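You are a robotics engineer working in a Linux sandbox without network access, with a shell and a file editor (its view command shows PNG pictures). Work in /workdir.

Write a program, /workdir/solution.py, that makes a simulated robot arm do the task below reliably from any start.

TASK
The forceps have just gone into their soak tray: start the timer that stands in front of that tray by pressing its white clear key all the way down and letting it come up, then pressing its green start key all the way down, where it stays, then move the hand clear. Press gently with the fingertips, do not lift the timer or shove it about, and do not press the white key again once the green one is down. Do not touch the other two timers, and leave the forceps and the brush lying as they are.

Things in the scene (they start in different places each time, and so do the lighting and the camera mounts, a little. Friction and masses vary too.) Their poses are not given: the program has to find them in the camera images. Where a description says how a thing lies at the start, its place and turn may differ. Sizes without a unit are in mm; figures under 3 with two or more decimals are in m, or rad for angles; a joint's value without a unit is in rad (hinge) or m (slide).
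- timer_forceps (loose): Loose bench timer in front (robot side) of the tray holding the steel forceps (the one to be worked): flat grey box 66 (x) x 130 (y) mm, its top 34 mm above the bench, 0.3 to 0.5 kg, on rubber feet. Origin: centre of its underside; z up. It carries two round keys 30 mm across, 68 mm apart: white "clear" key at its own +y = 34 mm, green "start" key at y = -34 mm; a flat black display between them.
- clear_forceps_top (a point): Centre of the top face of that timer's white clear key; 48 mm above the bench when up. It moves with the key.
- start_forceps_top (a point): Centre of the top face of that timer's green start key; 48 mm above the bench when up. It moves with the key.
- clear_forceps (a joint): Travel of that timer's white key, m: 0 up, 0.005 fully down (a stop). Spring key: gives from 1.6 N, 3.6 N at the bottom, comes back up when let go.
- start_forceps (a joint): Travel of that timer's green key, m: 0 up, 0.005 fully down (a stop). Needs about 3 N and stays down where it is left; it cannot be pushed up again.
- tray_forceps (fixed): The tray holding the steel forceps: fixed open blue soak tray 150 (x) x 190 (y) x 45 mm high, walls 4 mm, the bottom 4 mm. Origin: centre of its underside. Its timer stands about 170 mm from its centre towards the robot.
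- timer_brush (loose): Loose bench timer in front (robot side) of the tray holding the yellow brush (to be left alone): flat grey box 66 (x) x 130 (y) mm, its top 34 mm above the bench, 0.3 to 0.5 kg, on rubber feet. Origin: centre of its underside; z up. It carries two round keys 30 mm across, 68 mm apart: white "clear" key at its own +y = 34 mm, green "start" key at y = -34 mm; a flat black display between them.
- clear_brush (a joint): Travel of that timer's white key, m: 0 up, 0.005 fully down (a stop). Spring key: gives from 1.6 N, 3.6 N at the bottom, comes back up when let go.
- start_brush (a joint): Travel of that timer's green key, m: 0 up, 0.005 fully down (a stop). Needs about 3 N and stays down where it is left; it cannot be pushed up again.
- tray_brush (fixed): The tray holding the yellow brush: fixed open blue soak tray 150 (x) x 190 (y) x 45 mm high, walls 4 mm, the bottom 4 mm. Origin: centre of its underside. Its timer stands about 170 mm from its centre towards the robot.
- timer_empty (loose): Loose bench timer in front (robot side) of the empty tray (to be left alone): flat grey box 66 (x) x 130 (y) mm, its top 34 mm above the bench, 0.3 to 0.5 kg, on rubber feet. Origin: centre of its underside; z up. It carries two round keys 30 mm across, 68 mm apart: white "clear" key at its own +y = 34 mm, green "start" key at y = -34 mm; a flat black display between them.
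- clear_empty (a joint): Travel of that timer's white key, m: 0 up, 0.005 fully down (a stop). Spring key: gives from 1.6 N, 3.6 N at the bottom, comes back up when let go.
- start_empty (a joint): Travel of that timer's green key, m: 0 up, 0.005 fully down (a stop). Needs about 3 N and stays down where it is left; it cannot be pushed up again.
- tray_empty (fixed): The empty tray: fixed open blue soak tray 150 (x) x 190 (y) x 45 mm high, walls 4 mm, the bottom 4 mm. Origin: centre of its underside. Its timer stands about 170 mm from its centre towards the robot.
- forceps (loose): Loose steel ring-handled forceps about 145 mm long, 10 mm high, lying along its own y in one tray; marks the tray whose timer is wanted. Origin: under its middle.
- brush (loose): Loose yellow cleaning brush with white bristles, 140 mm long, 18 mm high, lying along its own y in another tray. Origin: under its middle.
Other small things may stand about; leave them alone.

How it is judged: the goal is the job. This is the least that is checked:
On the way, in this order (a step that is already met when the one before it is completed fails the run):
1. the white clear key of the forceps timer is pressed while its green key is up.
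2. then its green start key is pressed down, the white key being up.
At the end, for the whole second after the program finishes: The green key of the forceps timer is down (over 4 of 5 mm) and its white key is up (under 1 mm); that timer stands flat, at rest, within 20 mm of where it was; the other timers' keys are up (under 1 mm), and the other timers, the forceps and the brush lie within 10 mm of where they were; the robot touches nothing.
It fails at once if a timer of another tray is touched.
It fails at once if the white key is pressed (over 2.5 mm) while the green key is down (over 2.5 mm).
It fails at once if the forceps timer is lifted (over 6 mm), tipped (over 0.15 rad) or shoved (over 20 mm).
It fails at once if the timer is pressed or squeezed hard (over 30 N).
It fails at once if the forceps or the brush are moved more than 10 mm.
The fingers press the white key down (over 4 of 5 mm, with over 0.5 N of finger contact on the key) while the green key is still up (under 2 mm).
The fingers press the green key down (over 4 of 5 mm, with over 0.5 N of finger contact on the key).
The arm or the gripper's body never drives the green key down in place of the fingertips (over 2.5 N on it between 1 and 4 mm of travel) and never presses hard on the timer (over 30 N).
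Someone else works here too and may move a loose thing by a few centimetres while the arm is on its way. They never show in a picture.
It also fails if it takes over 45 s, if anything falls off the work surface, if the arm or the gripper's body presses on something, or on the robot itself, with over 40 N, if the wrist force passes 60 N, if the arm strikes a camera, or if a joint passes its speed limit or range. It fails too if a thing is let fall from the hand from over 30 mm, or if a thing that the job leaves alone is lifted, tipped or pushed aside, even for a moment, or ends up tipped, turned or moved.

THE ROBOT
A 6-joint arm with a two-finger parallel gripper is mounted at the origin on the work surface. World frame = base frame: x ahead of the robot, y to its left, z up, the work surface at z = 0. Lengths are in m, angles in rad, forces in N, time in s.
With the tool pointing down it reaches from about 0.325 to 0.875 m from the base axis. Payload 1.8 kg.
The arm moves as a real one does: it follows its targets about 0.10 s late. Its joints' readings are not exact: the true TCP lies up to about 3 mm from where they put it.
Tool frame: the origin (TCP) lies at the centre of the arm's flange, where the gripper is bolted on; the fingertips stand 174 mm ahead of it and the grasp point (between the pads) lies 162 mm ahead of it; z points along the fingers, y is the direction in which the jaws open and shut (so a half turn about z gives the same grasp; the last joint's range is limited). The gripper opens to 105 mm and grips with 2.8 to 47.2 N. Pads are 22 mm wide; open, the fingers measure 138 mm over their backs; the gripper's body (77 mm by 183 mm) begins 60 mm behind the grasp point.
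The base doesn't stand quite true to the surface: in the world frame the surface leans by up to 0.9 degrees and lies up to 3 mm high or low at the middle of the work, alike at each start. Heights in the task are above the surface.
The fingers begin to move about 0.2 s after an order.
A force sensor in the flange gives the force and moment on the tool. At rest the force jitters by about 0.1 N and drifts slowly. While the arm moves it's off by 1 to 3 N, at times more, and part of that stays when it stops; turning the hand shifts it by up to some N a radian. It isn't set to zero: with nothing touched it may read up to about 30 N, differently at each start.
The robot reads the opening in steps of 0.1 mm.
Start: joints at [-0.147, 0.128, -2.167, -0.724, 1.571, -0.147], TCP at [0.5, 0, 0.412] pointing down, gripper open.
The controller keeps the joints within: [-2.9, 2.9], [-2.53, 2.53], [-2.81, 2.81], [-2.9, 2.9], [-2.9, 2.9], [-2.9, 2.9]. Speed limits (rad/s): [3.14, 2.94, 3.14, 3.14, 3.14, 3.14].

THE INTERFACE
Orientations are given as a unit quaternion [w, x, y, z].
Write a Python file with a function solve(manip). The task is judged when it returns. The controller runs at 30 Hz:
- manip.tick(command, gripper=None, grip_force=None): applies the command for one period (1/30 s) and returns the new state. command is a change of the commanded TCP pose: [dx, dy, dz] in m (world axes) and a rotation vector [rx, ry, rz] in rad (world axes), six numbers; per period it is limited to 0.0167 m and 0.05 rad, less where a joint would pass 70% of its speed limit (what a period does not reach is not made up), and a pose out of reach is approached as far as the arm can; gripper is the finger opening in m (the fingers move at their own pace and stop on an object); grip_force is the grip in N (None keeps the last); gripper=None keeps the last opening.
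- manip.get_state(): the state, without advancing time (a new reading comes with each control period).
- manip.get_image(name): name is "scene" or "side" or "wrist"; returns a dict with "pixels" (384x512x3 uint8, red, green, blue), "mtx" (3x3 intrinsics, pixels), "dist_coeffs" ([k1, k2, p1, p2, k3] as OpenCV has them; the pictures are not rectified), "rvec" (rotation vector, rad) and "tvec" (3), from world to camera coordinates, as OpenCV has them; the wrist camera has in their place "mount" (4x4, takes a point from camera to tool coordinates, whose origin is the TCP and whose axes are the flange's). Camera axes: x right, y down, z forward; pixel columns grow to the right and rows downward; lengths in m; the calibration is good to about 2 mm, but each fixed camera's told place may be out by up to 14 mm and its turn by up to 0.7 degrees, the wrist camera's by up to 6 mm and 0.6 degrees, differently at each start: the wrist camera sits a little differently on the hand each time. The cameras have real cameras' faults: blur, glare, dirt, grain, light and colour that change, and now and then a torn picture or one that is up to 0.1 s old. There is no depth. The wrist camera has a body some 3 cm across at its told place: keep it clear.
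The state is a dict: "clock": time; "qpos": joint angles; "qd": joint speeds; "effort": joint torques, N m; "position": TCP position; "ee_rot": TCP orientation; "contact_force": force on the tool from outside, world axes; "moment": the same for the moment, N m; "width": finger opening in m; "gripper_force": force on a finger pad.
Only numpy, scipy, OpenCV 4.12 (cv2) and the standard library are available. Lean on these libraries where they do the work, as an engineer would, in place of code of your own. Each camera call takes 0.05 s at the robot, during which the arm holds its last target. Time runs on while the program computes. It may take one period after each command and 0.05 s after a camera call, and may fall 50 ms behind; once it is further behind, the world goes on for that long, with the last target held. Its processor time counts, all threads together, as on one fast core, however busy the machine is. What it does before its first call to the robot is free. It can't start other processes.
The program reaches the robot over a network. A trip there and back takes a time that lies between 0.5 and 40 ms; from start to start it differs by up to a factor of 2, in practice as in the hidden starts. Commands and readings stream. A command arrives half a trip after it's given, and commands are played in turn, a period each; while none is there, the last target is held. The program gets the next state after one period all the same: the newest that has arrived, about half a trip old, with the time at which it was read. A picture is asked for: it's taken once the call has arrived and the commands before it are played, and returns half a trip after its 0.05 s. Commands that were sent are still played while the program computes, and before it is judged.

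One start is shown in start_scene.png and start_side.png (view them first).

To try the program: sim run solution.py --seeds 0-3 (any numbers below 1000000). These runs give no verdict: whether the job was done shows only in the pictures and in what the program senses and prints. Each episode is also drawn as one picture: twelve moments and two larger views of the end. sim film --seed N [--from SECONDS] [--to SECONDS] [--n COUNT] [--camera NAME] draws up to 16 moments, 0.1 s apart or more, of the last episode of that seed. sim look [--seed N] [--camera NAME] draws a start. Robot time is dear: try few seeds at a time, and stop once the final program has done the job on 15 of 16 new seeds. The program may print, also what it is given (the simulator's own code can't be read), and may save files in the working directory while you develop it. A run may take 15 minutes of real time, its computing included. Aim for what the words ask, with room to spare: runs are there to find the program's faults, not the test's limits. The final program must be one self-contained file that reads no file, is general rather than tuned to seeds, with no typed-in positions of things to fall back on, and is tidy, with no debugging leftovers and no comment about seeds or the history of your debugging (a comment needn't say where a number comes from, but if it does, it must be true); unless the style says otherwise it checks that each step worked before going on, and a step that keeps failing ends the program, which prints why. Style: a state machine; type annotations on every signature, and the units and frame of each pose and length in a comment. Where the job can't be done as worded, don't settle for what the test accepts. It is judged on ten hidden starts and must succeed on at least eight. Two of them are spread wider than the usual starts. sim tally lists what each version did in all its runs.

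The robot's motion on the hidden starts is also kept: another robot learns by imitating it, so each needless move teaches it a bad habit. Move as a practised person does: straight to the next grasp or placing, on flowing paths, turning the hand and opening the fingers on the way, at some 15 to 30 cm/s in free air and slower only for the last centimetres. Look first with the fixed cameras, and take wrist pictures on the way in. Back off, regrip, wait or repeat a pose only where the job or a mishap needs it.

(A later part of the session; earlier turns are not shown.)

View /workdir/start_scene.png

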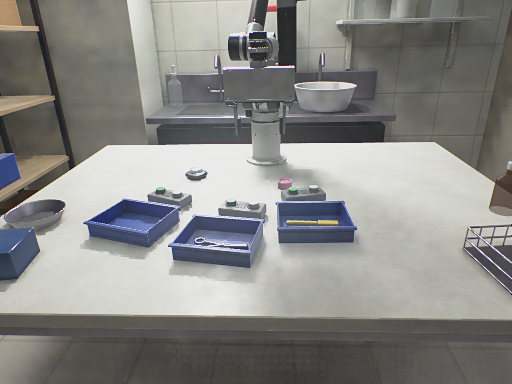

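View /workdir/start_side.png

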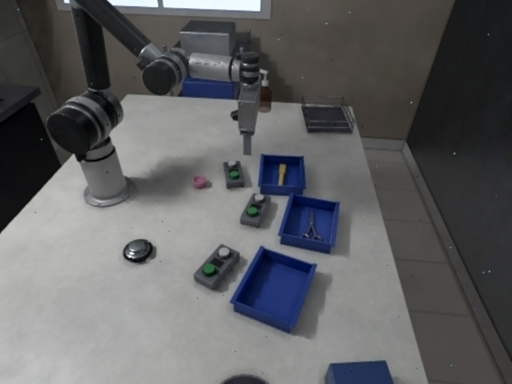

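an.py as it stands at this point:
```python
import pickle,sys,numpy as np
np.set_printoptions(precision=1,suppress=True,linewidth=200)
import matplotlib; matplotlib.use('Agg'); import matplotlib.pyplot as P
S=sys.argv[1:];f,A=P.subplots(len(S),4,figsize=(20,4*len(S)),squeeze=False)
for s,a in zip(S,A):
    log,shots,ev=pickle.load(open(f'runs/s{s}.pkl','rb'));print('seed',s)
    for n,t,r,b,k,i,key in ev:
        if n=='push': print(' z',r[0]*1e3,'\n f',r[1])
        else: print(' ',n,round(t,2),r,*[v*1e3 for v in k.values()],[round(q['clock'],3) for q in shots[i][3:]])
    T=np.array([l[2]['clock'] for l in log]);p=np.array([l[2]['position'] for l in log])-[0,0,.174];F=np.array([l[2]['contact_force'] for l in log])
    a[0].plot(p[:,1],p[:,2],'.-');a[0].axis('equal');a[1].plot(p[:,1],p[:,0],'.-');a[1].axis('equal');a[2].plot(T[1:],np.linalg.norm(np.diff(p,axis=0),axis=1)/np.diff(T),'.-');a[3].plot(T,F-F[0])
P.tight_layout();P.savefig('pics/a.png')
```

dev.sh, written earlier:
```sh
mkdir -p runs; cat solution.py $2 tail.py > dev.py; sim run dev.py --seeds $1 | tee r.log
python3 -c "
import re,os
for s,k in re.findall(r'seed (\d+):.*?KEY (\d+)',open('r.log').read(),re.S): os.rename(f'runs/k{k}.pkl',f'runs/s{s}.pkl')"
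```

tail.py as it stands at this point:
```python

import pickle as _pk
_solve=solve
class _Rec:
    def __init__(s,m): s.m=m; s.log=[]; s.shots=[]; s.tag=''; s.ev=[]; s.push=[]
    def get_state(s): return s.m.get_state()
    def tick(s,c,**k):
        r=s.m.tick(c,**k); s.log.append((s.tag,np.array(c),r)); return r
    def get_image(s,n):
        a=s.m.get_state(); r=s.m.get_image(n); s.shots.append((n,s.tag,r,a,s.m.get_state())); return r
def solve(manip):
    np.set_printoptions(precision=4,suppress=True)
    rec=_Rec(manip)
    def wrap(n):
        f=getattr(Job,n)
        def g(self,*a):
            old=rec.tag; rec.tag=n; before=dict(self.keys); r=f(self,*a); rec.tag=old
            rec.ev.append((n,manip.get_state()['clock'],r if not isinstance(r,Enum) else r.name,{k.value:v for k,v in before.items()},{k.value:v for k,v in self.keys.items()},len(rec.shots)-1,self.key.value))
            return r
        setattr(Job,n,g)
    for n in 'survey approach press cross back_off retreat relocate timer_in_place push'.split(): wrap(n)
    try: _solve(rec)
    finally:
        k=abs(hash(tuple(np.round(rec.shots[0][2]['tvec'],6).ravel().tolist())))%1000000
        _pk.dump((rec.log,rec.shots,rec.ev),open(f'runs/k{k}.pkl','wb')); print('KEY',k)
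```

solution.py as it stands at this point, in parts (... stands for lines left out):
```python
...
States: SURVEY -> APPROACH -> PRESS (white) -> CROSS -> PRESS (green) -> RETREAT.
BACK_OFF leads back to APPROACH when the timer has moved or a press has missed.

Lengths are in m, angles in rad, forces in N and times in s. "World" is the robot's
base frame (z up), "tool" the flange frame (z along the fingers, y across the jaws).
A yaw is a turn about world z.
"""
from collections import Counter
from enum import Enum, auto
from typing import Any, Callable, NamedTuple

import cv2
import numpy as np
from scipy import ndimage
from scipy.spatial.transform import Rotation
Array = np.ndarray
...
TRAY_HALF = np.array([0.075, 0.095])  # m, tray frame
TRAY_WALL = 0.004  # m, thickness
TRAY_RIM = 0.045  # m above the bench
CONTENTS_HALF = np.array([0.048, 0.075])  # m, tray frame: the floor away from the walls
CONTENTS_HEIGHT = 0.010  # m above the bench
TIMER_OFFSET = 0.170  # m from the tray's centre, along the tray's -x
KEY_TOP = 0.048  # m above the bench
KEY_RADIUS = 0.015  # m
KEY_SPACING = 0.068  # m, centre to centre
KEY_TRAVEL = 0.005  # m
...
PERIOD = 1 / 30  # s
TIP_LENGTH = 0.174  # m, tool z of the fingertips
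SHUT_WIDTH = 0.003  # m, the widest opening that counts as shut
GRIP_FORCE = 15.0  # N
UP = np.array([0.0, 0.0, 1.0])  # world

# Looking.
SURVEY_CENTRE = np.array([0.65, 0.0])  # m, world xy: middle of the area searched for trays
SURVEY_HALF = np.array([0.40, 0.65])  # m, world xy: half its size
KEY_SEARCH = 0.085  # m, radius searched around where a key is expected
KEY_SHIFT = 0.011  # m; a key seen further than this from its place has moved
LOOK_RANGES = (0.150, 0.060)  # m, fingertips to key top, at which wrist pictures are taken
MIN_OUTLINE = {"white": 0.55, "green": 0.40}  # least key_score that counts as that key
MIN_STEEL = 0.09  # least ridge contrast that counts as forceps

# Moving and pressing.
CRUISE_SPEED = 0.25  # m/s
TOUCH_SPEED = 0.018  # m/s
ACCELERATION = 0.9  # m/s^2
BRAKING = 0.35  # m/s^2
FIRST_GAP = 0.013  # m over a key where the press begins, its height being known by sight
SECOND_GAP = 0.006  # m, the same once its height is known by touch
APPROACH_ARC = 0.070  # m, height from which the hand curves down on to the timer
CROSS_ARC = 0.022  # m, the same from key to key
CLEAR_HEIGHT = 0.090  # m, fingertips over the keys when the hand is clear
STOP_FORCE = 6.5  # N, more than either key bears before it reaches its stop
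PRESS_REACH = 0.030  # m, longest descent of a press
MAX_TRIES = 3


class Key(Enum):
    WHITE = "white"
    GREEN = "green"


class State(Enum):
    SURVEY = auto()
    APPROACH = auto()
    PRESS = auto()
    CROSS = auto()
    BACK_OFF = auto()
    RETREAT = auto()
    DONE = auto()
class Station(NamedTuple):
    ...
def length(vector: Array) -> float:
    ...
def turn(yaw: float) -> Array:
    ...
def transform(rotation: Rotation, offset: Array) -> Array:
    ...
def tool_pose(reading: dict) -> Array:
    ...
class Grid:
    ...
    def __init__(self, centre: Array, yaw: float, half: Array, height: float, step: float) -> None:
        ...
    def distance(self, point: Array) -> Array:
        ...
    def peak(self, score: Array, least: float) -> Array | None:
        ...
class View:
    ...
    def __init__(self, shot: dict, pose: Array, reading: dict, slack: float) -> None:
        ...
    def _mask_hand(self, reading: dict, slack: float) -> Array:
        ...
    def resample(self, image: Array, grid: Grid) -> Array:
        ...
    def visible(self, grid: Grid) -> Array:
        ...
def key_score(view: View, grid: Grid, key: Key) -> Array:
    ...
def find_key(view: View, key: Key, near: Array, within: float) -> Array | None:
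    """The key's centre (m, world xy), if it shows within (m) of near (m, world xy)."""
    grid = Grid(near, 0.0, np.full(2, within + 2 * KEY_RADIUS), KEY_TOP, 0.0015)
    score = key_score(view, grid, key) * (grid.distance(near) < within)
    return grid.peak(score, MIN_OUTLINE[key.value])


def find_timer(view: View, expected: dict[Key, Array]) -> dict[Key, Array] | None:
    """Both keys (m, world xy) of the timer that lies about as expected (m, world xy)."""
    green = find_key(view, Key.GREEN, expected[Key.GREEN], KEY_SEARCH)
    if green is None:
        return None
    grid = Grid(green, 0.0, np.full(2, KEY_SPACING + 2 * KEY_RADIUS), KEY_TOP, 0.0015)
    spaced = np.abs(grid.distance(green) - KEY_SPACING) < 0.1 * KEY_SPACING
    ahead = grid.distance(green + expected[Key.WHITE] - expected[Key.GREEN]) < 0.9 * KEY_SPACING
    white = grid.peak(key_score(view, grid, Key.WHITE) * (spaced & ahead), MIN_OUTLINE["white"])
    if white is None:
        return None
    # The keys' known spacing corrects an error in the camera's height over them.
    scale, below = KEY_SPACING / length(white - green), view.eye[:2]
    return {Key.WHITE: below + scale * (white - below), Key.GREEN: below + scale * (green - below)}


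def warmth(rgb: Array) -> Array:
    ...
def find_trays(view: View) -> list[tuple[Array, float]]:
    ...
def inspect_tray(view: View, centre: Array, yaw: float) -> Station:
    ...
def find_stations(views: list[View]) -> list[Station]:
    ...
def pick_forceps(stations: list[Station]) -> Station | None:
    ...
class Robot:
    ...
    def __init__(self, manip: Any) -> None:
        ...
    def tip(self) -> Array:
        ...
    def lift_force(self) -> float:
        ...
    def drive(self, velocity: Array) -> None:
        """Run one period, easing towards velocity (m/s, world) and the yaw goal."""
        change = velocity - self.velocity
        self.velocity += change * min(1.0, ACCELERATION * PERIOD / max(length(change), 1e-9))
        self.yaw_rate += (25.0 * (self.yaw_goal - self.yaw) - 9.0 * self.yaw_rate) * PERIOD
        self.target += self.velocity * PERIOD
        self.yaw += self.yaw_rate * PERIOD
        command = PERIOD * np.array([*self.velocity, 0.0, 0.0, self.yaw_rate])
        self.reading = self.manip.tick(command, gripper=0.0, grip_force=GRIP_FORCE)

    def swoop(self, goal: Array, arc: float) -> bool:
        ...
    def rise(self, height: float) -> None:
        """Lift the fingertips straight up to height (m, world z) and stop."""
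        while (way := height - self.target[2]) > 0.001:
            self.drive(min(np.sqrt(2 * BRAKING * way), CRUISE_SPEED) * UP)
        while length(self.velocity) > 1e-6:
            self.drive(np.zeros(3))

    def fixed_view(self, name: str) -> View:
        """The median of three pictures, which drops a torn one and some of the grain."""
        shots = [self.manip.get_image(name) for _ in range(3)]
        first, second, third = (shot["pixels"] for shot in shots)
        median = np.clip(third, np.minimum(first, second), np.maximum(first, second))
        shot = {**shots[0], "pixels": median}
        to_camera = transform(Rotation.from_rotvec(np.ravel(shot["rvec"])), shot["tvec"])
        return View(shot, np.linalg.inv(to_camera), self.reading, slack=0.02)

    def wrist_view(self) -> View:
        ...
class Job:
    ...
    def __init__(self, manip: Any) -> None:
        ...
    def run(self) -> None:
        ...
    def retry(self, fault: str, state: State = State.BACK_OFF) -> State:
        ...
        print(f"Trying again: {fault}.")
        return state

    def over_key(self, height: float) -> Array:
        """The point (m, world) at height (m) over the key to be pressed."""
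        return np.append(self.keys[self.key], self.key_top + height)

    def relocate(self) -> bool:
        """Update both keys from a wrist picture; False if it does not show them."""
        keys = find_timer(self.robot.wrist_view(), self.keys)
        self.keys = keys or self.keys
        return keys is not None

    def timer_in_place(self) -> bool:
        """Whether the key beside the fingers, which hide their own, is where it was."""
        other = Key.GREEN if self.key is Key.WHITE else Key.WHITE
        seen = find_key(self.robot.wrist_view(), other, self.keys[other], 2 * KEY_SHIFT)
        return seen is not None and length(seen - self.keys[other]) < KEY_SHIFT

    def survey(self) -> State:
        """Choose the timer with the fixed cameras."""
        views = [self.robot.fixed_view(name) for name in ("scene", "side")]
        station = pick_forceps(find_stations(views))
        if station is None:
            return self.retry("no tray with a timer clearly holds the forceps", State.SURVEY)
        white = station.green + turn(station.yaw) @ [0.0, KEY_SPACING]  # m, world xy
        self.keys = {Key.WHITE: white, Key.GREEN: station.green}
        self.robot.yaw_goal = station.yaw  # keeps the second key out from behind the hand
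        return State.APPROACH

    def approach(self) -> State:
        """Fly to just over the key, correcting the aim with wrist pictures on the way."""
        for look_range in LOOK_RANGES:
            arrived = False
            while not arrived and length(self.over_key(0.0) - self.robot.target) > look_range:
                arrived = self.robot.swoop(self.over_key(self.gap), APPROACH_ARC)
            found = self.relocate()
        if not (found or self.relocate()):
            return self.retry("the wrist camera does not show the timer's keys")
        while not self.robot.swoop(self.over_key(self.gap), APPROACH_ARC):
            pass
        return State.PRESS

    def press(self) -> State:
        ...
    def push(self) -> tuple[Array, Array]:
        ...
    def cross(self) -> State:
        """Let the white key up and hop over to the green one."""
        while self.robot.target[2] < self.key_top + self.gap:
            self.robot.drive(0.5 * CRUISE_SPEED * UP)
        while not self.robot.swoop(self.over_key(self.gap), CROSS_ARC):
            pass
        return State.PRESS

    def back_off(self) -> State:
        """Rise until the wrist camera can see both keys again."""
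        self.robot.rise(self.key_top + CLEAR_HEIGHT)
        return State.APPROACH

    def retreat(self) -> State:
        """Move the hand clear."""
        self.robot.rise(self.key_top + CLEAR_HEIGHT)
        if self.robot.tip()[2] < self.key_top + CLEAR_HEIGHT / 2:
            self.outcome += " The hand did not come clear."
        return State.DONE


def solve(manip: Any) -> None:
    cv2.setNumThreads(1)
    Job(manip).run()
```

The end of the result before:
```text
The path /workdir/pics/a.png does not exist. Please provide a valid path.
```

```bash
cd /workdir; cat > an.py <<'E'
import pickle,sys,numpy as np
np.set_printoptions(precision=1,suppress=True,linewidth=200)
for s in sys.argv[1:]:
    log,shots,ev=pickle.load(open(f'runs/s{s}.pkl','rb'));print('seed',s)
    for n,t,r,b,k,i,key in ev:
        if n!='push': print(' ',n,round(t,2),r,*[v*1e3 for v in k.values()],[round(q['clock'],3) for q in shots[i][3:]])
    c=np.array(shots[0][3]['position'])-[0,0,.174];F0=log[0][2]['contact_force']
    for j,(tag,d,r) in enumerate(log):
        c=c+d[:3]
        if any(l[0]=='push' for l in log[max(j-8,0):j+3]) or j%4==0: print(tag[:5],'%.2f'%r['clock'],'%.1f'%(c[2]*1e3),(r['position']-[0,0,.174])*1e3,r['contact_force']-F0)
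E
python3 an.py 0 1
```

```text
seed 0
  survey 0.6 APPROACH [ 445.5 -241.2] [ 426.7 -306.6] [0.308, 0.375]
  relocate 1.5 True [ 440.1 -240.6] [ 438.6 -308.6] [1.433, 1.5]
  relocate 2.0 True [ 442.3 -233.9] [ 442.3 -301.9] [1.933, 2.0]
  approach 2.5 PRESS [ 442.3 -233.9] [ 442.3 -301.9] [1.933, 2.0]
  timer_in_place 2.57 True [ 442.3 -233.9] [ 442.3 -301.9] [2.5, 2.567]
  press 3.77 CROSS [ 442.3 -233.9] [ 442.3 -301.9] [2.5, 2.567]
  cross 4.77 PRESS [ 442.3 -233.9] [ 442.3 -301.9] [2.5, 2.567]
  timer_in_place 4.83 True [ 442.3 -233.9] [ 442.3 -301.9] [4.767, 4.825]
  press 5.76 RETREAT [ 442.3 -233.9] [ 442.3 -301.9] [4.767, 4.825]
  retreat 6.59 DONE [ 442.3 -233.9] [ 442.3 -301.9] [4.767, 4.825]
appro 0.63 237.2 [499.8   0.  237.6] [0. 0. 0.]
appro 0.77 231.6 [499.9  -1.4 237.9] [-1.1  1.1 -0.2]
appro 0.90 220.0 [497.1 -17.  237.2] [0.7 0.8 0.6]
appro 1.03 206.8 [490.7 -44.9 225.5] [1.6 0.8 1.1]
appro 1.17 193.6 [484.3 -75.2 211.7] [ 2.1  0.1 -0.3]
appro 1.30 180.5 [ 477.8 -105.4  198.3] [ 1.4 -0.3  0.1]
appro 1.43 167.2 [ 471.2 -135.4  185.1] [ 2.6 -1.   0.2]
appro 1.63 153.8 [ 463.2 -167.2  169.1] [2.8 0.3 1.2]
appro 1.77 137.3 [ 455.6 -194.1  157.5] [ 2.4  0.5 -0.2]
appro 1.90 113.6 [ 448.2 -220.2  139.6] [ 2.9 -1.2  0.8]
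appro 2.10 90.7 [ 443.4 -235.4  107.8] [ 2.  -0.8  0.3]
appro 2.23 74.4 [ 443.8 -236.1   93.2] [ 2.3 -0.4  0.7]
appro 2.37 64.8 [ 443.6 -235.9   75.9] [ 2.  -0.7 -0.6]
appro 2.47 62.0 [ 443.3 -235.7   68.1] [ 2.8 -0.5  0.2]
appro 2.50 61.4 [ 443.1 -235.5   66.4] [ 2.4 -1.  -0. ]
push 2.60 60.8 [ 442.7 -235.2   63.8] [ 2.7 -0.8  0.3]
push 2.63 60.2 [ 442.6 -235.2   63.6] [ 2.5 -0.6  0.5]
push 2.67 59.6 [ 442.6 -235.1   63.6] [ 2.7 -0.8  0.5]
push 2.70 59.0 [ 442.5 -235.1   63.5] [ 2.8 -0.6  0.4]
push 2.73 58.4 [ 442.5 -235.1   63.2] [ 2.7 -0.7  0.3]
push 2.77 57.8 [ 442.5 -235.1   62.7] [ 3.  -0.3  0.3]
push 2.80 57.2 [ 442.4 -235.    61.9] [ 3.  -0.9  0.3]
push 2.83 56.6 [ 442.4 -235.    61.1] [ 2.8 -0.8  0.7]
push 2.87 56.0 [ 442.3 -234.9   60.1] [ 2.3 -1.2  0.6]
push 2.90 55.4 [ 442.2 -234.9   59.2] [ 3.1 -1.1  0.5]
push 2.93 54.8 [ 442.2 -234.9   58.3] [ 3.  -0.6  0.4]
push 2.97 54.2 [ 442.2 -234.8   57.4] [ 2.7 -0.5  1. ]
push 3.00 53.6 [ 442.1 -234.8   56.6] [ 2.6 -1.4  0.4]
push 3.03 53.0 [ 442.1 -234.8   55.9] [ 2.9 -1.   0.2]
push 3.07 52.4 [ 442.1 -234.8   55.2] [ 3.  -0.6  0.4]
push 3.10 51.8 [ 442.1 -234.8   54.6] [ 3.1 -0.4  0.4]
push 3.13 51.2 [ 442.1 -234.8   54. ] [ 2.6 -0.8  0. ]
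push 3.17 50.6 [ 442.1 -234.8   53.4] [ 2.4 -0.8 -0.1]
push 3.20 50.0 [ 442.  -234.8   52.7] [ 2.4 -1.2  0.5]
push 3.23 49.4 [ 442.  -234.7   52.1] [ 2.7 -1.2  0.1]
push 3.27 48.8 [ 442.  -234.7   51.5] [ 2.8 -0.7  0.9]
push 3.30 48.2 [ 442.  -234.7   50.9] [ 2.6 -0.8  0.4]
push 3.33 47.6 [ 442.  -234.7   50.4] [ 1.9 -0.3  2.3]
push 3.37 47.0 [ 442.  -234.7   49.8] [ 1.5 -0.9  2.6]
push 3.40 46.4 [ 442.  -234.7   49.2] [ 1.7 -0.5  2.8]
push 3.43 45.8 [ 442.  -234.7   48.7] [ 1.8 -0.4  2.8]
push 3.47 45.2 [ 441.9 -234.7   48.1] [ 1.6 -0.1  3. ]
push 3.50 44.6 [ 441.9 -234.7   47.5] [ 2.3 -0.1  3.4]
push 3.53 44.0 [ 441.9 -234.7   46.9] [ 2.6 -0.2  3.4]
push 3.57 43.4 [ 441.9 -234.6   46.3] [ 2.6 -1.1  3.9]
push 3.60 42.8 [ 441.9 -234.6   45.7] [ 2.7 -1.   3.6]
push 3.63 42.2 [ 441.9 -234.6   45.4] [-3.2  3.1 16. ]
push 3.67 42.2 [ 441.9 -234.6   45.2] [-10.2   8.8  27.2]
push 3.70 42.2 [ 441.8 -234.5   45. ] [-15.9  13.2  36.3]
push 3.73 42.2 [ 441.8 -234.5   44.9] [-19.2  15.8  40.9]
push 3.77 42.2 [ 441.9 -234.4   44.9] [-21.7  14.4  42. ]
cross 3.80 43.2 [ 441.9 -234.3   44.9] [-22.6  12.6  41. ]
cross 3.83 45.2 [ 442.  -234.3   44.9] [-23.   11.7  41.1]
cross 3.87 48.2 [ 442.  -234.3   44.9] [-22.7  11.7  40.9]
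cross 3.90 52.2 [ 441.9 -234.2   45.1] [-17.9   8.3  32.7]
cross 3.93 56.4 [ 441.8 -234.3   45.5] [-5.8 -0.6 12.5]
cross 3.97 60.3 [ 441.8 -234.2   46.3] [ 4.3 -2.3  1.9]
cross 4.00 63.8 [ 441.8 -234.2   48.2] [ 3.7 -1.7  1.3]
cross 4.03 67.0 [ 441.8 -234.2   51. ] [ 2.8 -0.9  0.6]
cross 4.17 74.4 [ 441.9 -237.8   64.2] [ 1.9 -0.  -0.3]
cross 4.30 76.1 [ 443.  -257.6   71.7] [ 2.9 -0.3 -0.1]
cross 4.43 74.8 [ 443.  -281.    75.9] [ 2.  -0.2 -0.1]
cross 4.57 64.7 [ 442.8 -298.8   76.1] [ 3.1 -1.2  1. ]
cross 4.70 58.0 [ 441.9 -303.    62.3] [ 2.5 -0.7  0.5]
cross 4.73 57.3 [ 441.9 -303.    59.7] [ 2.8 -1.1  0.2]
cross 4.77 56.7 [ 441.9 -303.    57.7] [ 2.1 -1.4 -0.2]
push 4.86 56.1 [ 441.9 -303.    55.4] [ 2.3 -0.9 -0.2]
push 4.89 55.5 [ 442.  -303.    55.6] [ 2.5 -0.6 -0.1]
push 4.92 54.9 [ 442.1 -303.1   56. ] [ 2.5 -0.7  0.2]
push 4.96 54.3 [ 442.1 -303.2   56.4] [ 2.3 -0.5 -0. ]
push 4.99 53.7 [ 442.2 -303.2   56.7] [ 2.7 -1.   0.4]
push 5.03 53.1 [ 442.2 -303.3   56.7] [ 2.1 -0.6  0.1]
push 5.06 52.5 [ 442.2 -303.3   56.4] [ 2.4 -0.8 -0. ]
push 5.09 51.9 [ 442.2 -303.3   55.9] [ 2.3 -0.6  0.1]
push 5.12 51.3 [ 442.2 -303.2   55.2] [ 1.6 -0.9  0. ]
push 5.16 50.7 [ 442.2 -303.2   54.4] [ 1.6 -1.1 -0.1]
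push 5.19 50.1 [ 442.2 -303.2   53.6] [ 2.1 -1.4  0.5]
push 5.22 49.5 [ 442.2 -303.2   52.8] [ 2.6 -0.9  0.5]
push 5.26 48.9 [ 442.1 -303.2   52. ] [ 2.5 -1.2  0.6]
push 5.29 48.3 [ 442.1 -303.1   51.3] [ 2.5 -0.9  0.5]
push 5.33 47.7 [ 442.1 -303.1   50.7] [1.8 0.1 2.7]
push 5.36 47.1 [ 442.1 -303.1   50.1] [1.1 0.7 3.6]
push 5.39 46.5 [ 442.1 -303.1   49.6] [1.2 0.6 3.3]
push 5.42 45.9 [ 442.1 -303.1   49. ] [1.4 0.1 3.4]
push 5.46 45.3 [ 442.1 -303.1   48.4] [ 1.3 -0.4  3.4]
push 5.49 44.7 [ 442.  -303.1   47.9] [ 2.1 -0.4  3.7]
push 5.53 44.1 [ 442.  -303.1   47.3] [ 2.1 -0.8  3.5]
push 5.56 43.5 [ 442.  -303.1   46.7] [ 2.5 -0.6  3.6]
push 5.59 42.9 [ 442.  -303.1   46.1] [ 2.  -0.8  3.3]
push 5.62 42.3 [ 442.  -303.    45.7] [-2.4  3.7 14.9]
push 5.66 42.3 [ 442.  -303.    45.6] [-9.7 10.4 27.5]
push 5.69 42.3 [ 442.  -303.    45.4] [-15.5  15.   36.5]
push 5.72 42.3 [ 442.  -303.    45.4] [-18.   17.4  40.4]
push 5.76 42.3 [ 442.  -303.    45.4] [-18.4  18.   39.9]
retre 5.79 43.3 [ 442.  -303.    45.4] [-18.3  17.8  40.1]
retre 5.83 45.3 [ 442.  -303.    45.4] [-18.5  18.   39.6]
retre 5.86 48.3 [ 442.  -303.    45.4] [-18.4  18.3  39.8]
retre 5.89 52.3 [ 442.  -303.    45.5] [-16.3  16.   31.4]
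retre 5.92 57.3 [ 442.1 -303.1   45.8] [2.8 0.5 5. ]
retre 5.96 63.3 [ 441.9 -303.    46.3] [ 2.2 -0.5 -1. ]
retre 5.99 70.3 [ 441.8 -302.9   48. ] [ 2.9 -0.1 -1.3]
retre 6.03 77.7 [ 441.8 -302.9   51.3] [ 2.4 -0.4 -1.2]
retre 6.09 91.2 [ 441.8 -302.9   62.5] [ 3.  -0.5 -1.5]
retre 6.22 113.4 [ 441.  -302.1   91.3] [ 1.6 -1.6 -0.2]
retre 6.36 129.1 [ 441.1 -302.2  114.1] [ 2.5 -1.1 -0. ]
retre 6.49 138.2 [ 441.1 -302.2  128.1] [ 2.1 -0.8 -0.5]
seed 1
  survey 0.65 APPROACH [569.5 -27.6] [544.  -90.6] [0.35, 0.425]
  relocate 1.09 True [570.6 -22. ] [529.3 -76.1] [1.017, 1.092]
  relocate 1.57 True [566.8 -17.7] [528.3 -73.8] [1.492, 1.567]
  approach 2.03 PRESS [566.8 -17.7] [528.3 -73.8] [1.492, 1.567]
  timer_in_place 2.12 True [566.8 -17.7] [528.3 -73.8] [2.033, 2.117]
  press 3.35 CROSS [566.8 -17.7] [528.3 -73.8] [2.033, 2.117]
  cross 4.38 PRESS [566.8 -17.7] [528.3 -73.8] [2.033, 2.117]
  timer_in_place 4.46 True [566.8 -17.7] [528.3 -73.8] [4.383, 4.458]
  press 5.39 RETREAT [566.8 -17.7] [528.3 -73.8] [4.383, 4.458]
  retreat 6.22 DONE [566.8 -17.7] [528.3 -73.8] [4.383, 4.458]
appro 0.68 236.8 [499.8   0.  237.6] [0. 0. 0.]
appro 0.82 225.3 [500.2  -0.  237.9] [-1.3  0.4 -0.1]
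appro 0.95 201.1 [507.9  -1.2 231.3] [-1.6 -0.   1.5]
appro 1.16 173.0 [530.1  -9.2 190.7] [-2.5 -1.5 -2.1]
appro 1.29 143.1 [541.5 -12.  177.1] [-2.3 -0.8  3. ]
appro 1.43 114.8 [555.3 -15.2 147.2] [-0.6 -0.5  0.1]
appro 1.63 91.9 [565.1 -17.7 104.5] [-2.8 -0.5 -1.4]
appro 1.77 75.3 [567.  -18.1  96.3] [-2.8 -1.1  1.2]
appro 1.90 65.2 [568.1 -18.3  80.4] [-1.8 -1.3  0.7]
appro 2.00 62.2 [568.3 -18.3  70.8] [-2.4 -1.3  0.3]
appro 2.03 61.6 [568.3 -18.3  68.5] [-2.2 -0.9  0.2]
push 2.15 61.0 [568.4 -18.3  64.5] [-2.7 -1.2  0. ]
push 2.18 60.4 [568.4 -18.3  64.3] [-2.8 -1.1 -0.2]
push 2.22 59.8 [568.4 -18.3  64.4] [-2.7 -1.7  0.2]
push 2.25 59.2 [568.5 -18.3  64.5] [-2.4 -1.2  0.5]
push 2.28 58.6 [568.5 -18.3  64.5] [-2.3 -1.   0.7]
push 2.32 58.0 [568.5 -18.3  64.1] [-2.5 -0.8  0.7]
push 2.35 57.4 [568.5 -18.3  63.5] [-2.5 -1.1  0.5]
push 2.38 56.8 [568.5 -18.3  62.7] [-2.4 -1.   0.4]
push 2.42 56.2 [568.5 -18.3  61.8] [-2.1 -1.3  1. ]
push 2.45 55.6 [568.2 -18.3  60.7] [-2.4 -1.2  0.6]
push 2.48 55.0 [567.9 -18.2  59.5] [-2.5 -0.9  0.1]
push 2.52 54.4 [567.6 -18.2  58.4] [-2.9 -1.3  0.6]
push 2.55 53.8 [567.5 -18.2  57.5] [-2.6 -1.1  0.3]
push 2.58 53.2 [567.3 -18.1  56.6] [-2.5 -0.9  0.6]
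push 2.62 52.6 [567.3 -18.1  55.9] [-2.2 -1.1  0.8]
push 2.65 52.0 [567.2 -18.1  55.2] [-2.5 -1.   0.8]
push 2.68 51.4 [567.2 -18.1  54.6] [-2.2 -1.4  0.7]
push 2.72 50.8 [567.2 -18.1  53.9] [-2.4 -1.1  0.5]
push 2.75 50.2 [567.1 -18.1  53.3] [-2.3 -1.3  0.5]
push 2.78 49.6 [567.1 -18.1  52.7] [-2.5 -0.8  0.9]
push 2.82 49.0 [567.1 -18.1  52.1] [-2.8 -1.3  0.7]
push 2.85 48.4 [567.1 -18.1  51.5] [-2.2 -1.2  0.8]
push 2.88 47.8 [567.1 -18.1  50.9] [-3.  -1.   0.8]
push 2.92 47.2 [567.1 -18.1  50.3] [-3.3 -1.1  2.3]
push 2.95 46.6 [567.  -18.1  49.8] [-3.8 -1.2  2.2]
push 2.98 46.0 [567.  -18.1  49.2] [-3.9 -1.1  2.6]
push 3.02 45.4 [567.  -18.1  48.6] [-3.4 -1.1  2.9]
push 3.05 44.8 [567.  -18.1  48.1] [-3.2 -1.4  3.2]
push 3.08 44.2 [567.  -18.1  47.5] [-3.1 -1.5  3.4]
push 3.12 43.6 [567.  -18.1  46.9] [-2.7 -1.3  3.7]
push 3.15 43.0 [567.  -18.1  46.3] [-2.5 -1.1  4. ]
push 3.18 42.4 [566.9 -18.1  45.7] [-2.4 -1.1  4.1]
push 3.22 41.8 [567.  -18.1  45.3] [-7.4 -0.6 13.4]
push 3.25 41.8 [566.9 -18.1  45.1] [-15.2   0.5  22.6]
push 3.28 41.8 [566.9 -18.1  45. ] [-22.1   1.2  30.5]
push 3.32 41.8 [567.  -18.1  45. ] [-18.3   0.5  28.5]
push 3.35 41.8 [567.  -18.1  45. ] [-21.3   0.1  30.7]
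cross 3.38 42.8 [567.  -18.1  44.9] [-21.8   0.7  31. ]
cross 3.42 44.8 [567.  -18.1  45. ] [-21.7   1.1  31.1]
cross 3.45 47.8 [567.  -18.1  45. ] [-22.1   1.1  31. ]
cross 3.48 51.8 [567.  -18.1  45. ] [-21.7   0.9  31. ]
cross 3.52 56.0 [567.  -18.1  45.2] [-14.7  -0.2  19.2]
cross 3.55 60.1 [567.  -18.1  45.6] [ 0.3 -1.4  2.7]
cross 3.58 64.0 [566.9 -18.1  46.8] [-0.6 -1.6  1.3]
cross 3.62 67.5 [566.9 -18.1  49.1] [-0.7 -1.7  0.2]
cross 3.72 75.1 [565.7 -18.   60.3] [-2.2 -0.4 -0.4]
cross 3.85 77.4 [558.  -27.8  73.6] [-1.4  0.   0.4]
cross 3.98 77.4 [544.7 -48.   75.9] [-3.  -0.6 -0.1]
cross 4.12 70.0 [533.9 -65.5  76.1] [-2.1 -1.5  0.9]
cross 4.25 60.3 [528.3 -75.2  74.3] [-2.9 -2.   1. ]
cross 4.35 57.2 [528.  -75.8  65.4] [-2.7 -1.   0.8]
cross 4.38 56.6 [527.8 -75.7  62.1] [-2.4 -0.9  0.4]
push 4.49 56.0 [527.6 -75.7  56. ] [-2.4 -1.2  0. ]
push 4.53 55.4 [527.6 -75.7  55.6] [-2.  -1.3  0. ]
push 4.56 54.8 [527.6 -75.7  55.7] [-2.4 -1.2  0.3]
push 4.59 54.2 [527.7 -75.7  56.1] [-2.6 -1.4  0.3]
push 4.62 53.6 [527.8 -75.7  56.4] [-2.3 -1.6  0.8]
push 4.66 53.0 [527.8 -75.7  56.4] [-2.6 -1.6  0.4]
push 4.69 52.4 [527.8 -75.7  56.1] [-2.7 -1.6  0.5]
push 4.72 51.8 [527.8 -75.7  55.6] [-2.5 -1.3  0.6]
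push 4.76 51.2 [527.8 -75.7  54.8] [-2.3 -1.5  0.7]
push 4.79 50.6 [527.7 -75.7  54. ] [-2.6 -1.1  0.9]
push 4.83 50.0 [527.7 -75.7  53.2] [-2.2 -0.9  0.5]
push 4.86 49.4 [527.7 -75.7  52.3] [-2.3 -1.2  0.8]
push 4.89 48.8 [527.6 -75.7  51.5] [-2.4 -1.2  0.7]
push 4.92 48.2 [527.6 -75.7  50.8] [-2.7 -1.4  0.4]
push 4.96 47.6 [527.6 -75.6  50.2] [-4.9 -3.   3.6]
push 4.99 47.0 [527.7 -75.4  49.7] [-3.8 -4.   3.7]
push 5.03 46.4 [527.7 -75.1  49.2] [-3.2 -3.7  3.5]
push 5.06 45.8 [527.7 -74.9  48.7] [-3.1 -3.5  4. ]
push 5.09 45.2 [527.7 -74.7  48.1] [-2.9 -3.7  3.9]
push 5.12 44.6 [527.7 -74.5  47.5] [-2.2 -3.8  4.1]
push 5.16 44.0 [527.7 -74.3  46.9] [-2.2 -3.9  3.8]
push 5.19 43.4 [527.7 -74.2  46.2] [-2.1 -3.8  4.2]
push 5.22 42.8 [527.7 -74.   45.6] [-1.7 -3.4  4. ]
push 5.26 42.2 [527.7 -74.   45.4] [-12.3  -2.6  20.3]
push 5.29 42.2 [527.7 -73.9  45.2] [-22.6  -1.4  31. ]
push 5.33 42.2 [527.8 -73.9  45.2] [-19.   -1.   31.2]
push 5.36 42.2 [527.8 -73.9  45.1] [-25.3  -0.2  37.1]
push 5.39 42.2 [527.8 -73.9  45.1] [-28.3   0.4  40.4]
retre 5.42 43.2 [527.9 -73.9  45.2] [-18.8  -1.1  31.5]
retre 5.46 45.2 [527.9 -73.9  45.2] [-18.9  -1.3  30.6]
retre 5.49 48.2 [527.9 -73.9  45.2] [-18.7  -1.5  30.5]
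retre 5.53 52.2 [527.9 -73.9  45.2] [-18.7  -1.7  30.3]
retre 5.56 57.2 [527.9 -73.8  45.3] [-12.7  -2.8  19.2]
retre 5.59 63.2 [527.9 -73.8  45.6] [-0.1 -1.6  1.8]
retre 5.62 70.2 [527.6 -73.7  46.2] [-2.8 -1.5 -1.5]
retre 5.66 77.6 [527.4 -73.7  48.5] [-2.7 -1.  -1.7]
retre 5.79 103.0 [527.2 -73.6  72.3] [-2.5 -1.1 -0.9]
retre 5.92 122.0 [527.5 -73.7 101. ] [-3.1 -0.7 -0.6]
retre 6.06 134.5 [527.6 -73.7 120.2] [-2.1 -1.6  0.3]
retre 6.19 139.5 [527.7 -73.7 131.7] [-2.6 -0.8 -0.4]
```

```bash
cd /workdir; python3 - <<'E'
t=open('solution.py').read()
def r(a,b):
    global t
    assert t.count(a)==1,a
    t=t.replace(a,b)
def block(a,b,new):
    global t
    i=t.index(a);j=t.index(b,i);t=t[:i]+new+t[j:]
r("LOOK_RANGES = (0.150, 0.060)  # m, fingertips to key top, at which wrist pictures are taken\n",
  "FAR_LOOK = 0.150  # m, fingertips to key top, at the first wrist picture\nNEAR_LOOKS = (0.060, 0.040)  # m, the same for the second and, if need be, a third\n")
block("# Moving and pressing.","MAX_TRIES",'''# Moving and pressing.
CRUISE_SPEED = 0.25  # m/s
TOUCH_SPEED = 0.015  # m/s, on to a key
CREEP_SPEED = 0.0025  # m/s, on to its stop
TURN_SPEED = 1.0  # rad/s
ACCELERATION = 0.9  # m/s^2
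BRAKING = 0.35  # m/s^2
FIRST_GAP = 0.012  # m over a key where the press begins, before its height has been felt
SECOND_GAP = 0.006  # m, the same afterwards
APPROACH_ARC = 0.070  # m, height from which the hand curves down on to the timer
CROSS_ARC = 0.022  # m, the same from key to key
CLEAR_HEIGHT = 0.090  # m, fingertips over the keys when the hand is clear
STEP_BACK = 0.030  # m along tool -x, to uncover a key that is behind the fingers
TOUCH_FORCE = 1.0  # N, less than either key needs to move
STOP_FORCE = 6.0  # N, more than either key bears before it reaches its stop
HEIGHT_SLACK = 0.005  # m, how much lower than expected a key is met at touching speed
PRESS_DEPTH = 0.017  # m below the expected key top, where a press is abandoned
MIN_TRAVEL = 0.0035  # m, least travel that must be felt; touch is sensed a little late
STOP_MATCH = 0.001  # m, within which two keys' stops count as level
''')
r('''def find_timer(view: View, expected: dict[Key, Array]) -> dict[Key, Array] | None:
    """Both keys (m, world xy) of the timer that lies about as expected (m, world xy)."""
    green = find_key(view, Key.GREEN, expected[Key.GREEN], KEY_SEARCH)
    if green is None:
        return None
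''','''def pair_keys(view: View, green: Array, near: Array) -> dict[Key, Array] | None:
    """Both keys, given the green one as seen and a guess near the white (all m, world xy)."""
''')
r("grid.distance(green + expected[Key.WHITE] - expected[Key.GREEN])","grid.distance(near)")
r("        self.yaw_rate += (25.0 * (self.yaw_goal - self.yaw) - 9.0 * self.yaw_rate) * PERIOD\n",
"""        wanted_rate = np.clip(2.5 * (self.yaw_goal - self.yaw), -TURN_SPEED, TURN_SPEED)
        self.yaw_rate += 0.25 * (wanted_rate - self.yaw_rate)
""")
block("    def rise(","    def fixed_view",'''    def move(self, goal: Array) -> None:
        """Take the fingertips straight to goal (m, world) and stop."""
        while (distance := length(goal - self.target)) > 0.002:
            speed = min(np.sqrt(2 * BRAKING * distance), CRUISE_SPEED)
            self.drive(speed * (goal - self.target) / distance)
        while length(self.velocity) > 1e-6:
            self.drive(np.zeros(3))

    def push(self, expected: float) -> tuple[float, float] | None:
        """Push down a key whose top is about at expected (m, world z).

        Returns the heights (m, world z) at which the key and then its stop were felt.
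        The arm lags and the stop is stiff, so the descent slows before the stop is due.
        """
        unloaded = deque([self.lift_force()], maxlen=9)  # N, latest readings before the touch
        touched = None  # m, world z
        while self.target[2] > expected - PRESS_DEPTH:
            top = expected - HEIGHT_SLACK if touched is None else touched  # m, world z
            to_go = self.target[2] - (top - 0.9 * KEY_TRAVEL)  # m
            self.drive(-np.clip(0.5 * to_go / PERIOD, CREEP_SPEED, TOUCH_SPEED) * UP)
            force, height = self.lift_force() - np.median(unloaded), float(self.tip()[2])
            if force < TOUCH_FORCE:
                unloaded.append(self.lift_force())
                touched = None
            elif touched is None:
                touched = height
            if force > STOP_FORCE:
                return touched, height
        return None

''')
r("import Counter","import Counter, deque")
block("    def relocate(","    def timer_in_place",'''    def relocate(self) -> bool:
        """Update the keys from a wrist picture; True if it shows both."""
        view = self.robot.wrist_view()
        green = find_key(view, Key.GREEN, self.keys[Key.GREEN], KEY_SEARCH)  # m, world xy
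        if green is None:
            return False
        white = self.keys[Key.WHITE] + green - self.keys[Key.GREEN]  # m, world xy
        pair = pair_keys(view, green, white)
        self.keys = pair or {Key.WHITE: white, Key.GREEN: green}
        return pair is not None

    def close_in(self, distance: float) -> None:
        """Fly towards the key until it is within distance (m) or the press can begin."""
        while length(self.over_key(0.0) - self.robot.target) > distance:
            if self.robot.swoop(self.over_key(self.gap), APPROACH_ARC):
                break

''')
block("        for look_range in LOOK_RANGES","    def cross",'''        self.close_in(FAR_LOOK)
        found = self.relocate()
        for distance in NEAR_LOOKS:
            self.close_in(distance)
            aim = self.keys[self.key]  # m, world xy
            found = self.relocate()
            if found and length(self.keys[self.key] - aim) < KEY_SHIFT:
                break
        if not found:
            return self.retry("the wrist camera does not show the timer's keys")
        self.close_in(0.0)
        return State.PRESS

    def press(self) -> State:
        """Push the key to its stop, and check by feel that it went all the way."""
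        if not any(self.timer_in_place() for _ in range(2)):
            return self.retry("the timer is no longer under the hand")
        if self.robot.reading["width"] > SHUT_WIDTH:
            return self.retry("the fingers are not shut")
        if length(self.robot.tip()[:2] - self.keys[self.key]) > KEY_RADIUS:
            return self.retry(f"the arm does not reach the {self.key.value} key")
        felt = self.robot.push(self.key_top)
        if felt is None:
            return self.retry(f"the fingertips did not meet the {self.key.value} key's stop")
        top, bottom = felt  # m, world z
        # A green key that is already down gives no more, but lies level with the white's stop.
        level = self.key is Key.GREEN and abs(bottom + KEY_TRAVEL - self.key_top) < STOP_MATCH
        if top - bottom < MIN_TRAVEL and not level:
            return self.retry(f"the {self.key.value} key did not go all the way down")
        if self.key is Key.GREEN:
            return State.RETREAT
        self.key, self.key_top, self.gap = Key.GREEN, bottom + KEY_TRAVEL, SECOND_GAP
        return State.CROSS

''')
r('''CROSS_ARC):
            pass
''','''CROSS_ARC):
            pass
        if self.robot.tip()[2] < self.key_top:
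            return self.retry("the fingertips did not stay above the keys")
''')
block("    def back_off","        if self.robot.tip()[2] < self.key_top + CLEAR",'''    def back_off(self) -> State:
        """Draw back to where the wrist camera can see both keys again."""
        back = np.append(turn(self.robot.yaw) @ [-STEP_BACK, 0.0], 0.0)  # m, world
        self.robot.move(self.over_key(CLEAR_HEIGHT) + back)
        return State.APPROACH

    def retreat(self) -> State:
        """Lift the hand straight up until it is clear."""
        lift = max(self.key_top + CLEAR_HEIGHT - self.robot.target[2], 0.0)  # m
        self.robot.move(self.robot.target + lift * UP)
''')
open('solution.py','w').write(t)
t=open('tail.py').read()
r(" timer_in_place push'.split(): wrap(n)",""" timer_in_place'.split(): wrap(n)
    pf=Robot.push
    def pg(self,e):
        old=rec.tag; rec.tag='push'; r=pf(self,e); rec.tag=old; print('push',r and np.array([r[0],r[0]-r[1]]),self.tip()[:2]); return r
    Robot.push=pg""")
open('tail.py','w').write(t)
E
bash dev.sh 1-4; python3 an.py 1 2 3 4 | grep -v '^[a-z]* [0-9]\.'; python3 an.py 4 | grep '^[a-z]* [0-9]\.' | tail -95
```

```text
seed 1: ran (8.52 s, 0.23 s of it while the program computed)
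  peaks (forces smoothed over 0.04 s; joint_speed as a share of its limit): {'wrist_N': 11.36, 'joint_speed': 0.26}
  printed:
    push [0.0502 0.0047] [ 0.5684 -0.0176]
    push [0.0504 0.0048] [ 0.5283 -0.0727]
    Done: the forceps timer is cleared and started.
    KEY 583886
seed 2: ran (9.56 s, 0.19 s of it while the program computed)
  peaks (forces smoothed over 0.04 s; joint_speed as a share of its limit): {'wrist_N': 8.83, 'joint_speed': 0.27}
  printed:
    push [0.0482 0.005 ] [0.3687 0.3242]
    push [0.0486 0.0049] [0.4002 0.264 ]
    Done: the forceps timer is cleared and started.
    KEY 652349
seed 3: ran (8.55 s, 0.16 s of it while the program computed)
  peaks (forces smoothed over 0.04 s; joint_speed as a share of its limit): {'wrist_N': 9.64, 'joint_speed': 0.33}
  printed:
    push [0.05   0.0048] [ 0.4546 -0.046 ]
    push [0.0503 0.0049] [ 0.4487 -0.1137]
    Done: the forceps timer is cleared and started.
    KEY 725666
seed 4: ran (11.87 s, 0.2 s of it while the program computed)
  peaks (forces smoothed over 0.04 s; joint_speed as a share of its limit): {'wrist_N': 8.05, 'joint_speed': 0.24}
  printed:
    push [0.0482 0.0049] [0.4592 0.3995]
    Trying again: the timer is no longer under the hand.
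    push [0.0487 0.0051] [0.4791 0.3245]
    Done: the forceps timer is cleared and started.
    KEY 130508
seed 1 drawn, picture: /workdir/pics/film_21_1.png
seed 2 drawn, picture: /workdir/pics/film_21_2.png
seed 3 drawn, picture: /workdir/pics/film_21_3.png
seed 4 drawn, picture: /workdir/pics/film_21_4.png
4 run
seed 1
  survey 0.65 APPROACH [569.5 -27.6] [544.  -90.6] [0.35, 0.425]
  relocate 1.09 True [570.1 -21.9] [529.8 -76.7] [1.017, 1.092]
  relocate 1.57 True [568.2 -17.5] [528.7 -72.8] [1.492, 1.567]
  approach 2.03 PRESS [568.2 -17.5] [528.7 -72.8] [1.492, 1.567]
  timer_in_place 2.12 True [568.2 -17.5] [528.7 -72.8] [2.033, 2.117]
  press 3.92 CROSS [568.2 -17.5] [528.7 -72.8] [2.033, 2.117]
  cross 4.95 PRESS [568.2 -17.5] [528.7 -72.8] [2.033, 2.117]
  timer_in_place 5.03 True [568.2 -17.5] [528.7 -72.8] [4.95, 5.025]
  press 6.39 RETREAT [568.2 -17.5] [528.7 -72.8] [4.95, 5.025]
  retreat 7.19 DONE [568.2 -17.5] [528.7 -72.8] [4.95, 5.025]
seed 2
  survey 0.6 APPROACH [409.  333.4] [420.8 266.4] [0.342, 0.408]
  relocate 1.83 True [367.5 332. ] [399.2 271.8] [1.767, 1.833]
  relocate 2.43 True [368.8 324.4] [400.4 264.2] [2.367, 2.433]
  approach 2.93 PRESS [368.8 324.4] [400.4 264.2] [2.367, 2.433]
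  timer_in_place 3.01 True [368.8 324.4] [400.4 264.2] [2.933, 3.008]
  press 4.94 CROSS [368.8 324.4] [400.4 264.2] [2.933, 3.008]
  cross 5.97 PRESS [368.8 324.4] [400.4 264.2] [2.933, 3.008]
  timer_in_place 6.04 True [368.8 324.4] [400.4 264.2] [5.975, 6.042]
  press 7.44 RETREAT [368.8 324.4] [400.4 264.2] [5.975, 6.042]
  retreat 8.24 DONE [368.8 324.4] [400.4 264.2] [5.975, 6.042]
seed 3
  survey 0.56 APPROACH [476.9 -52.3] [ 474.5 -120.3] [0.333, 0.4]
  relocate 0.96 True [448.7 -49.4] [ 443.9 -117.3] [0.892, 0.958]
  relocate 1.47 True [454.7 -45.9] [ 448.4 -113.6] [1.392, 1.467]
  approach 1.93 PRESS [454.7 -45.9] [ 448.4 -113.6] [1.392, 1.467]
  timer_in_place 2.0 True [454.7 -45.9] [ 448.4 -113.6] [1.933, 2.0]
  press 3.77 CROSS [454.7 -45.9] [ 448.4 -113.6] [1.933, 2.0]
  cross 4.8 PRESS [454.7 -45.9] [ 448.4 -113.6] [1.933, 2.0]
  timer_in_place 4.87 True [454.7 -45.9] [ 448.4 -113.6] [4.8, 4.867]
  press 6.43 RETREAT [454.7 -45.9] [ 448.4 -113.6] [4.8, 4.867]
  retreat 7.23 DONE [454.7 -45.9] [ 448.4 -113.6] [4.8, 4.867]
seed 4
  survey 0.62 APPROACH [457.7 395. ] [445.9 328. ] [0.35, 0.425]
  relocate 2.07 True [462.7 402. ] [474.9 335.1] [1.992, 2.067]
  relocate 2.64 True [459.2 399.6] [472.2 332.9] [2.567, 2.642]
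  approach 3.14 PRESS [459.2 399.6] [472.2 332.9] [2.567, 2.642]
  timer_in_place 3.23 True [459.2 399.6] [472.2 332.9] [3.142, 3.225]
  press 5.12 CROSS [459.2 399.6] [472.2 332.9] [3.142, 3.225]
  cross 6.16 PRESS [459.2 399.6] [472.2 332.9] [3.142, 3.225]
  timer_in_place 6.23 False [459.2 399.6] [472.2 332.9] [6.158, 6.233]
  timer_in_place 6.31 False [459.2 399.6] [472.2 332.9] [6.233, 6.308]
  press 6.31 BACK_OFF [459.2 399.6] [472.2 332.9] [6.233, 6.308]
  back_off 7.11 APPROACH [459.2 399.6] [472.2 332.9] [6.233, 6.308]
  relocate 7.19 True [460.7 394.9] [471.6 327.8] [7.108, 7.192]
  relocate 7.57 True [466.2 391.3] [478.9 324.5] [7.492, 7.567]
  approach 8.1 PRESS [466.2 391.3] [478.9 324.5] [7.492, 7.567]
  timer_in_place 8.18 True [466.2 391.3] [478.9 324.5] [8.1, 8.175]
  press 9.74 RETREAT [466.2 391.3] [478.9 324.5] [8.1, 8.175]
  retreat 10.54 DONE [466.2 391.3] [478.9 324.5] [8.1, 8.175]
back_ 6.38 56.6 [473.1 330.8  54.3] [-0.2  0.8  1. ]
back_ 6.51 71.7 [472.8 330.8  55.9] [ 0.8  0.9 -0.2]
back_ 6.64 96.7 [466.5 332.3  70.3] [ 0.2  0.9 -0.9]
back_ 6.78 116.5 [458.6 334.3  98.1] [-0.5  1.4 -0.6]
back_ 6.91 130.1 [452.  335.7 120. ] [0.4 1.8 0.3]
back_ 7.04 137.5 [447.2 336.6 132.7] [0.1 1.1 0.4]
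retre 10.01 77.0 [478.9 324.4  48.3] [-0.3  0.9 -1. ]
retre 10.07 90.4 [479.  324.4  58.9] [-0.5  0.9 -0.9]
retre 10.21 112.4 [479.4 324.6  89.1] [0.8 1.9 0.7]
retre 10.34 127.9 [479.6 324.8 113.1] [-0.   0.6 -0.1]
retre 10.47 136.7 [479.6 324.7 127.8] [-0.2  1.1  0.3]
push 4.53 43.5 [459.3 399.5  44.6] [0.9 1.4 3.8]
push 4.56 43.4 [459.3 399.5  44.5] [0.7 1.3 3.5]
push 4.59 43.3 [459.2 399.5  44.4] [0.8 1.3 3.6]
push 4.62 43.2 [459.2 399.5  44.4] [0.3 1.  3.5]
push 4.66 43.1 [459.2 399.5  44.4] [1.1 1.  3.7]
push 4.69 43.0 [459.2 399.5  44.3] [0.8 1.2 3.7]
push 4.72 43.0 [459.2 399.5  44.3] [0.7 1.1 3.9]
push 4.76 42.9 [459.2 399.5  44.2] [1.1 1.3 4.1]
push 4.79 42.8 [459.2 399.5  44.1] [0.9 1.  4.3]
push 4.83 42.7 [459.2 399.5  44. ] [1.2 1.2 4.1]
push 4.86 42.6 [459.2 399.5  43.9] [1.2 1.2 4.4]
push 4.89 42.5 [459.2 399.5  43.8] [1.2 1.6 4.1]
push 4.92 42.5 [459.2 399.5  43.7] [1.6 1.5 4.3]
push 4.96 42.4 [459.2 399.5  43.6] [1.5 2.  4.4]
push 4.99 42.3 [459.2 399.5  43.5] [1.8 2.  4.3]
push 5.03 42.2 [459.2 399.5  43.4] [1.8 2.2 4.1]
push 5.06 42.1 [459.2 399.5  43.3] [2.  1.8 4.1]
push 5.09 42.0 [459.2 399.5  43.3] [0.9 1.9 5.3]
push 5.12 42.0 [459.2 399.5  43.2] [0.5 1.3 6.8]
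cross 5.16 42.9 [459.2 399.5  43.2] [0.  0.6 7.8]
cross 5.19 44.8 [459.2 399.5  43.2] [-0.2  0.4  8.4]
cross 5.22 47.7 [459.2 399.5  43.2] [-0.1  0.5  8.4]
cross 5.26 51.6 [459.2 399.5  43.2] [-0.6  0.1  8.3]
cross 5.29 55.8 [459.2 399.5  43.3] [0.3 1.  5.3]
cross 5.33 59.7 [459.2 399.5  43.9] [2.8 3.2 3.2]
cross 5.36 63.2 [459.2 399.5  45.2] [1.3 3.2 1.6]
cross 5.39 66.3 [459.1 399.4  47.7] [0.4 2.1 0.8]
cross 5.42 69.0 [459.1 399.4  51.5] [ 0.   1.4 -1. ]
cross 5.56 73.9 [458.5 392.6  70.1] [-0.2  3.   0.3]
cross 5.69 75.1 [463.4 369.8  75.6] [0.5 0.9 0.6]
cross 5.83 71.0 [468.9 347.7  74.9] [0.1 0.7 0.7]
cross 5.96 60.7 [472.6 333.4  74.1] [-0.2  0.8  0.9]
cross 6.09 55.7 [473.4 331.   64.9] [0.5 1.3 0.6]
appro 7.26 135.7 [443.7 337.7 139. ] [0.5 1.3 0.2]
appro 7.39 122.6 [443.8 337.8 136.9] [0.2 0.8 1. ]
appro 7.60 98.7 [456.8 333.7 108.1] [1.  1.4 0.5]
appro 7.73 79.8 [464.  331.1  95.3] [-0.1  1.1  1.6]
appro 7.87 65.1 [471.9 327.9  78.6] [1.3 1.3 1.2]
appro 8.00 57.0 [474.5 326.5  62.7] [-0.2  2.   0.2]
appro 8.07 55.6 [475.8 326.   58.4] [-0.1  0.8  0.1]
appro 8.10 55.1 [476.4 325.8  57. ] [-0.3  0.7  0.2]
push 8.21 54.6 [477.7 325.2  55.3] [0.2 1.4 0.2]
push 8.24 54.1 [478.  325.1  55.5] [0.1 1.4 0.4]
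push 8.28 53.6 [478.2 325.   55.8] [0.  1.6 0.6]
push 8.31 53.1 [478.5 324.9  56.2] [-0.1  1.2  0.7]
push 8.34 52.6 [478.7 324.9  56.3] [-0.6  1.2  0.4]
push 8.38 52.1 [478.8 324.8  56.2] [-0.1  1.5  0.4]
push 8.41 51.6 [478.9 324.8  55.7] [-0.5  1.4  0.7]
push 8.44 51.1 [479.  324.7  55.1] [-0.4  1.8  0.7]
push 8.47 50.6 [479.  324.6  54.3] [-0.2  1.4  0.5]
push 8.51 50.1 [479.  324.6  53.5] [-0.1  1.5  0.3]
push 8.54 49.6 [479.  324.5  52.8] [-0.2  1.3  0.6]
push 8.57 49.1 [479.  324.5  52. ] [-0.2  1.   0.2]
push 8.61 48.6 [479.  324.5  51.4] [0.1 0.9 0.5]
push 8.64 48.1 [479.  324.5  50.7] [0.4 0.4 0.6]
push 8.68 47.6 [479.  324.5  50.2] [-0.1  0.8  0.7]
push 8.71 47.1 [479.  324.5  49.7] [0.  1.  0.9]
push 8.74 46.6 [479.1 324.5  49.2] [0.  0.8 0.2]
push 8.78 46.1 [479.1 324.5  48.7] [-0.1  0.8  2. ]
push 8.81 45.6 [479.1 324.5  48.3] [-2.4 -0.8  3.8]
push 8.84 45.1 [479.1 324.5  47.9] [-2.1 -0.6  3.5]
push 8.88 44.6 [479.1 324.5  47.4] [-1.6 -0.6  3.5]
push 8.91 44.4 [479.1 324.5  46.9] [-1.4  0.   4.2]
push 8.94 44.3 [479.  324.4  46.4] [-1.4  0.1  3.3]
push 8.97 44.2 [479.  324.4  46. ] [-0.7  0.   3.7]
push 9.01 44.1 [479.  324.4  45.6] [-0.5  0.3  3.4]
push 9.04 44.1 [479.  324.4  45.3] [-0.3  0.6  3.7]
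push 9.07 44.0 [479.  324.4  45.1] [0.3 0.4 3.4]
push 9.11 43.9 [479.  324.4  45. ] [0.5 0.8 3.8]
push 9.14 43.8 [479.1 324.5  45. ] [-1.5 -0.9  3.7]
push 9.18 43.7 [479.1 324.5  45. ] [-2.1 -0.5  3.9]
push 9.21 43.6 [479.1 324.5  44.9] [-1.9 -0.2  4.3]
push 9.24 43.6 [479.1 324.5  44.8] [-1.1  0.1  3.8]
push 9.28 43.5 [479.1 324.5  44.8] [-1.   0.1  3.9]
push 9.31 43.4 [479.1 324.5  44.7] [-0.5  0.3  3.9]
push 9.34 43.3 [479.1 324.5  44.6] [-0.1  0.4  3.9]
push 9.38 43.2 [479.1 324.5  44.6] [-1.6 -0.1  4.2]
push 9.41 43.1 [479.1 324.5  44.5] [-1.3  0.2  4. ]
push 9.44 43.1 [479.1 324.5  44.4] [-0.8  0.   3.7]
push 9.47 43.0 [479.1 324.5  44.3] [-1.   0.   4.1]
push 9.51 42.9 [479.1 324.5  44.2] [-1.   0.1  4.2]
push 9.54 42.8 [479.1 324.5  44.1] [-1.2  0.2  4.1]
push 9.57 42.7 [479.1 324.5  44. ] [-0.7 -0.1  4.2]
push 9.61 42.6 [479.1 324.5  43.9] [-0.6 -0.1  3.6]
push 9.64 42.6 [479.1 324.5  43.8] [-0.5  0.1  4.1]
push 9.68 42.5 [479.1 324.5  43.7] [-0.3  0.3  3.9]
push 9.71 42.4 [479.1 324.5  43.7] [-0.9 -0.4  5.2]
push 9.74 42.3 [479.1 324.5  43.6] [-1.9 -1.1  6.5]
retre 9.78 43.2 [479.1 324.5  43.6] [-2.5 -1.4  7.4]
retre 9.81 45.1 [479.1 324.5  43.6] [-2.6 -1.7  8.1]
retre 9.84 48.1 [479.1 324.5  43.6] [-3.1 -1.5  8.2]
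retre 9.88 52.0 [479.1 324.5  43.6] [-3.2 -1.2  8.1]
retre 9.91 56.9 [479.1 324.5  43.7] [-1.3 -0.3  2.1]
retre 9.94 62.8 [479.  324.4  44.2] [0.5 1.1 0.6]
retre 9.97 69.7 [478.9 324.4  45.4] [ 0.2  0.7 -0.7]
```

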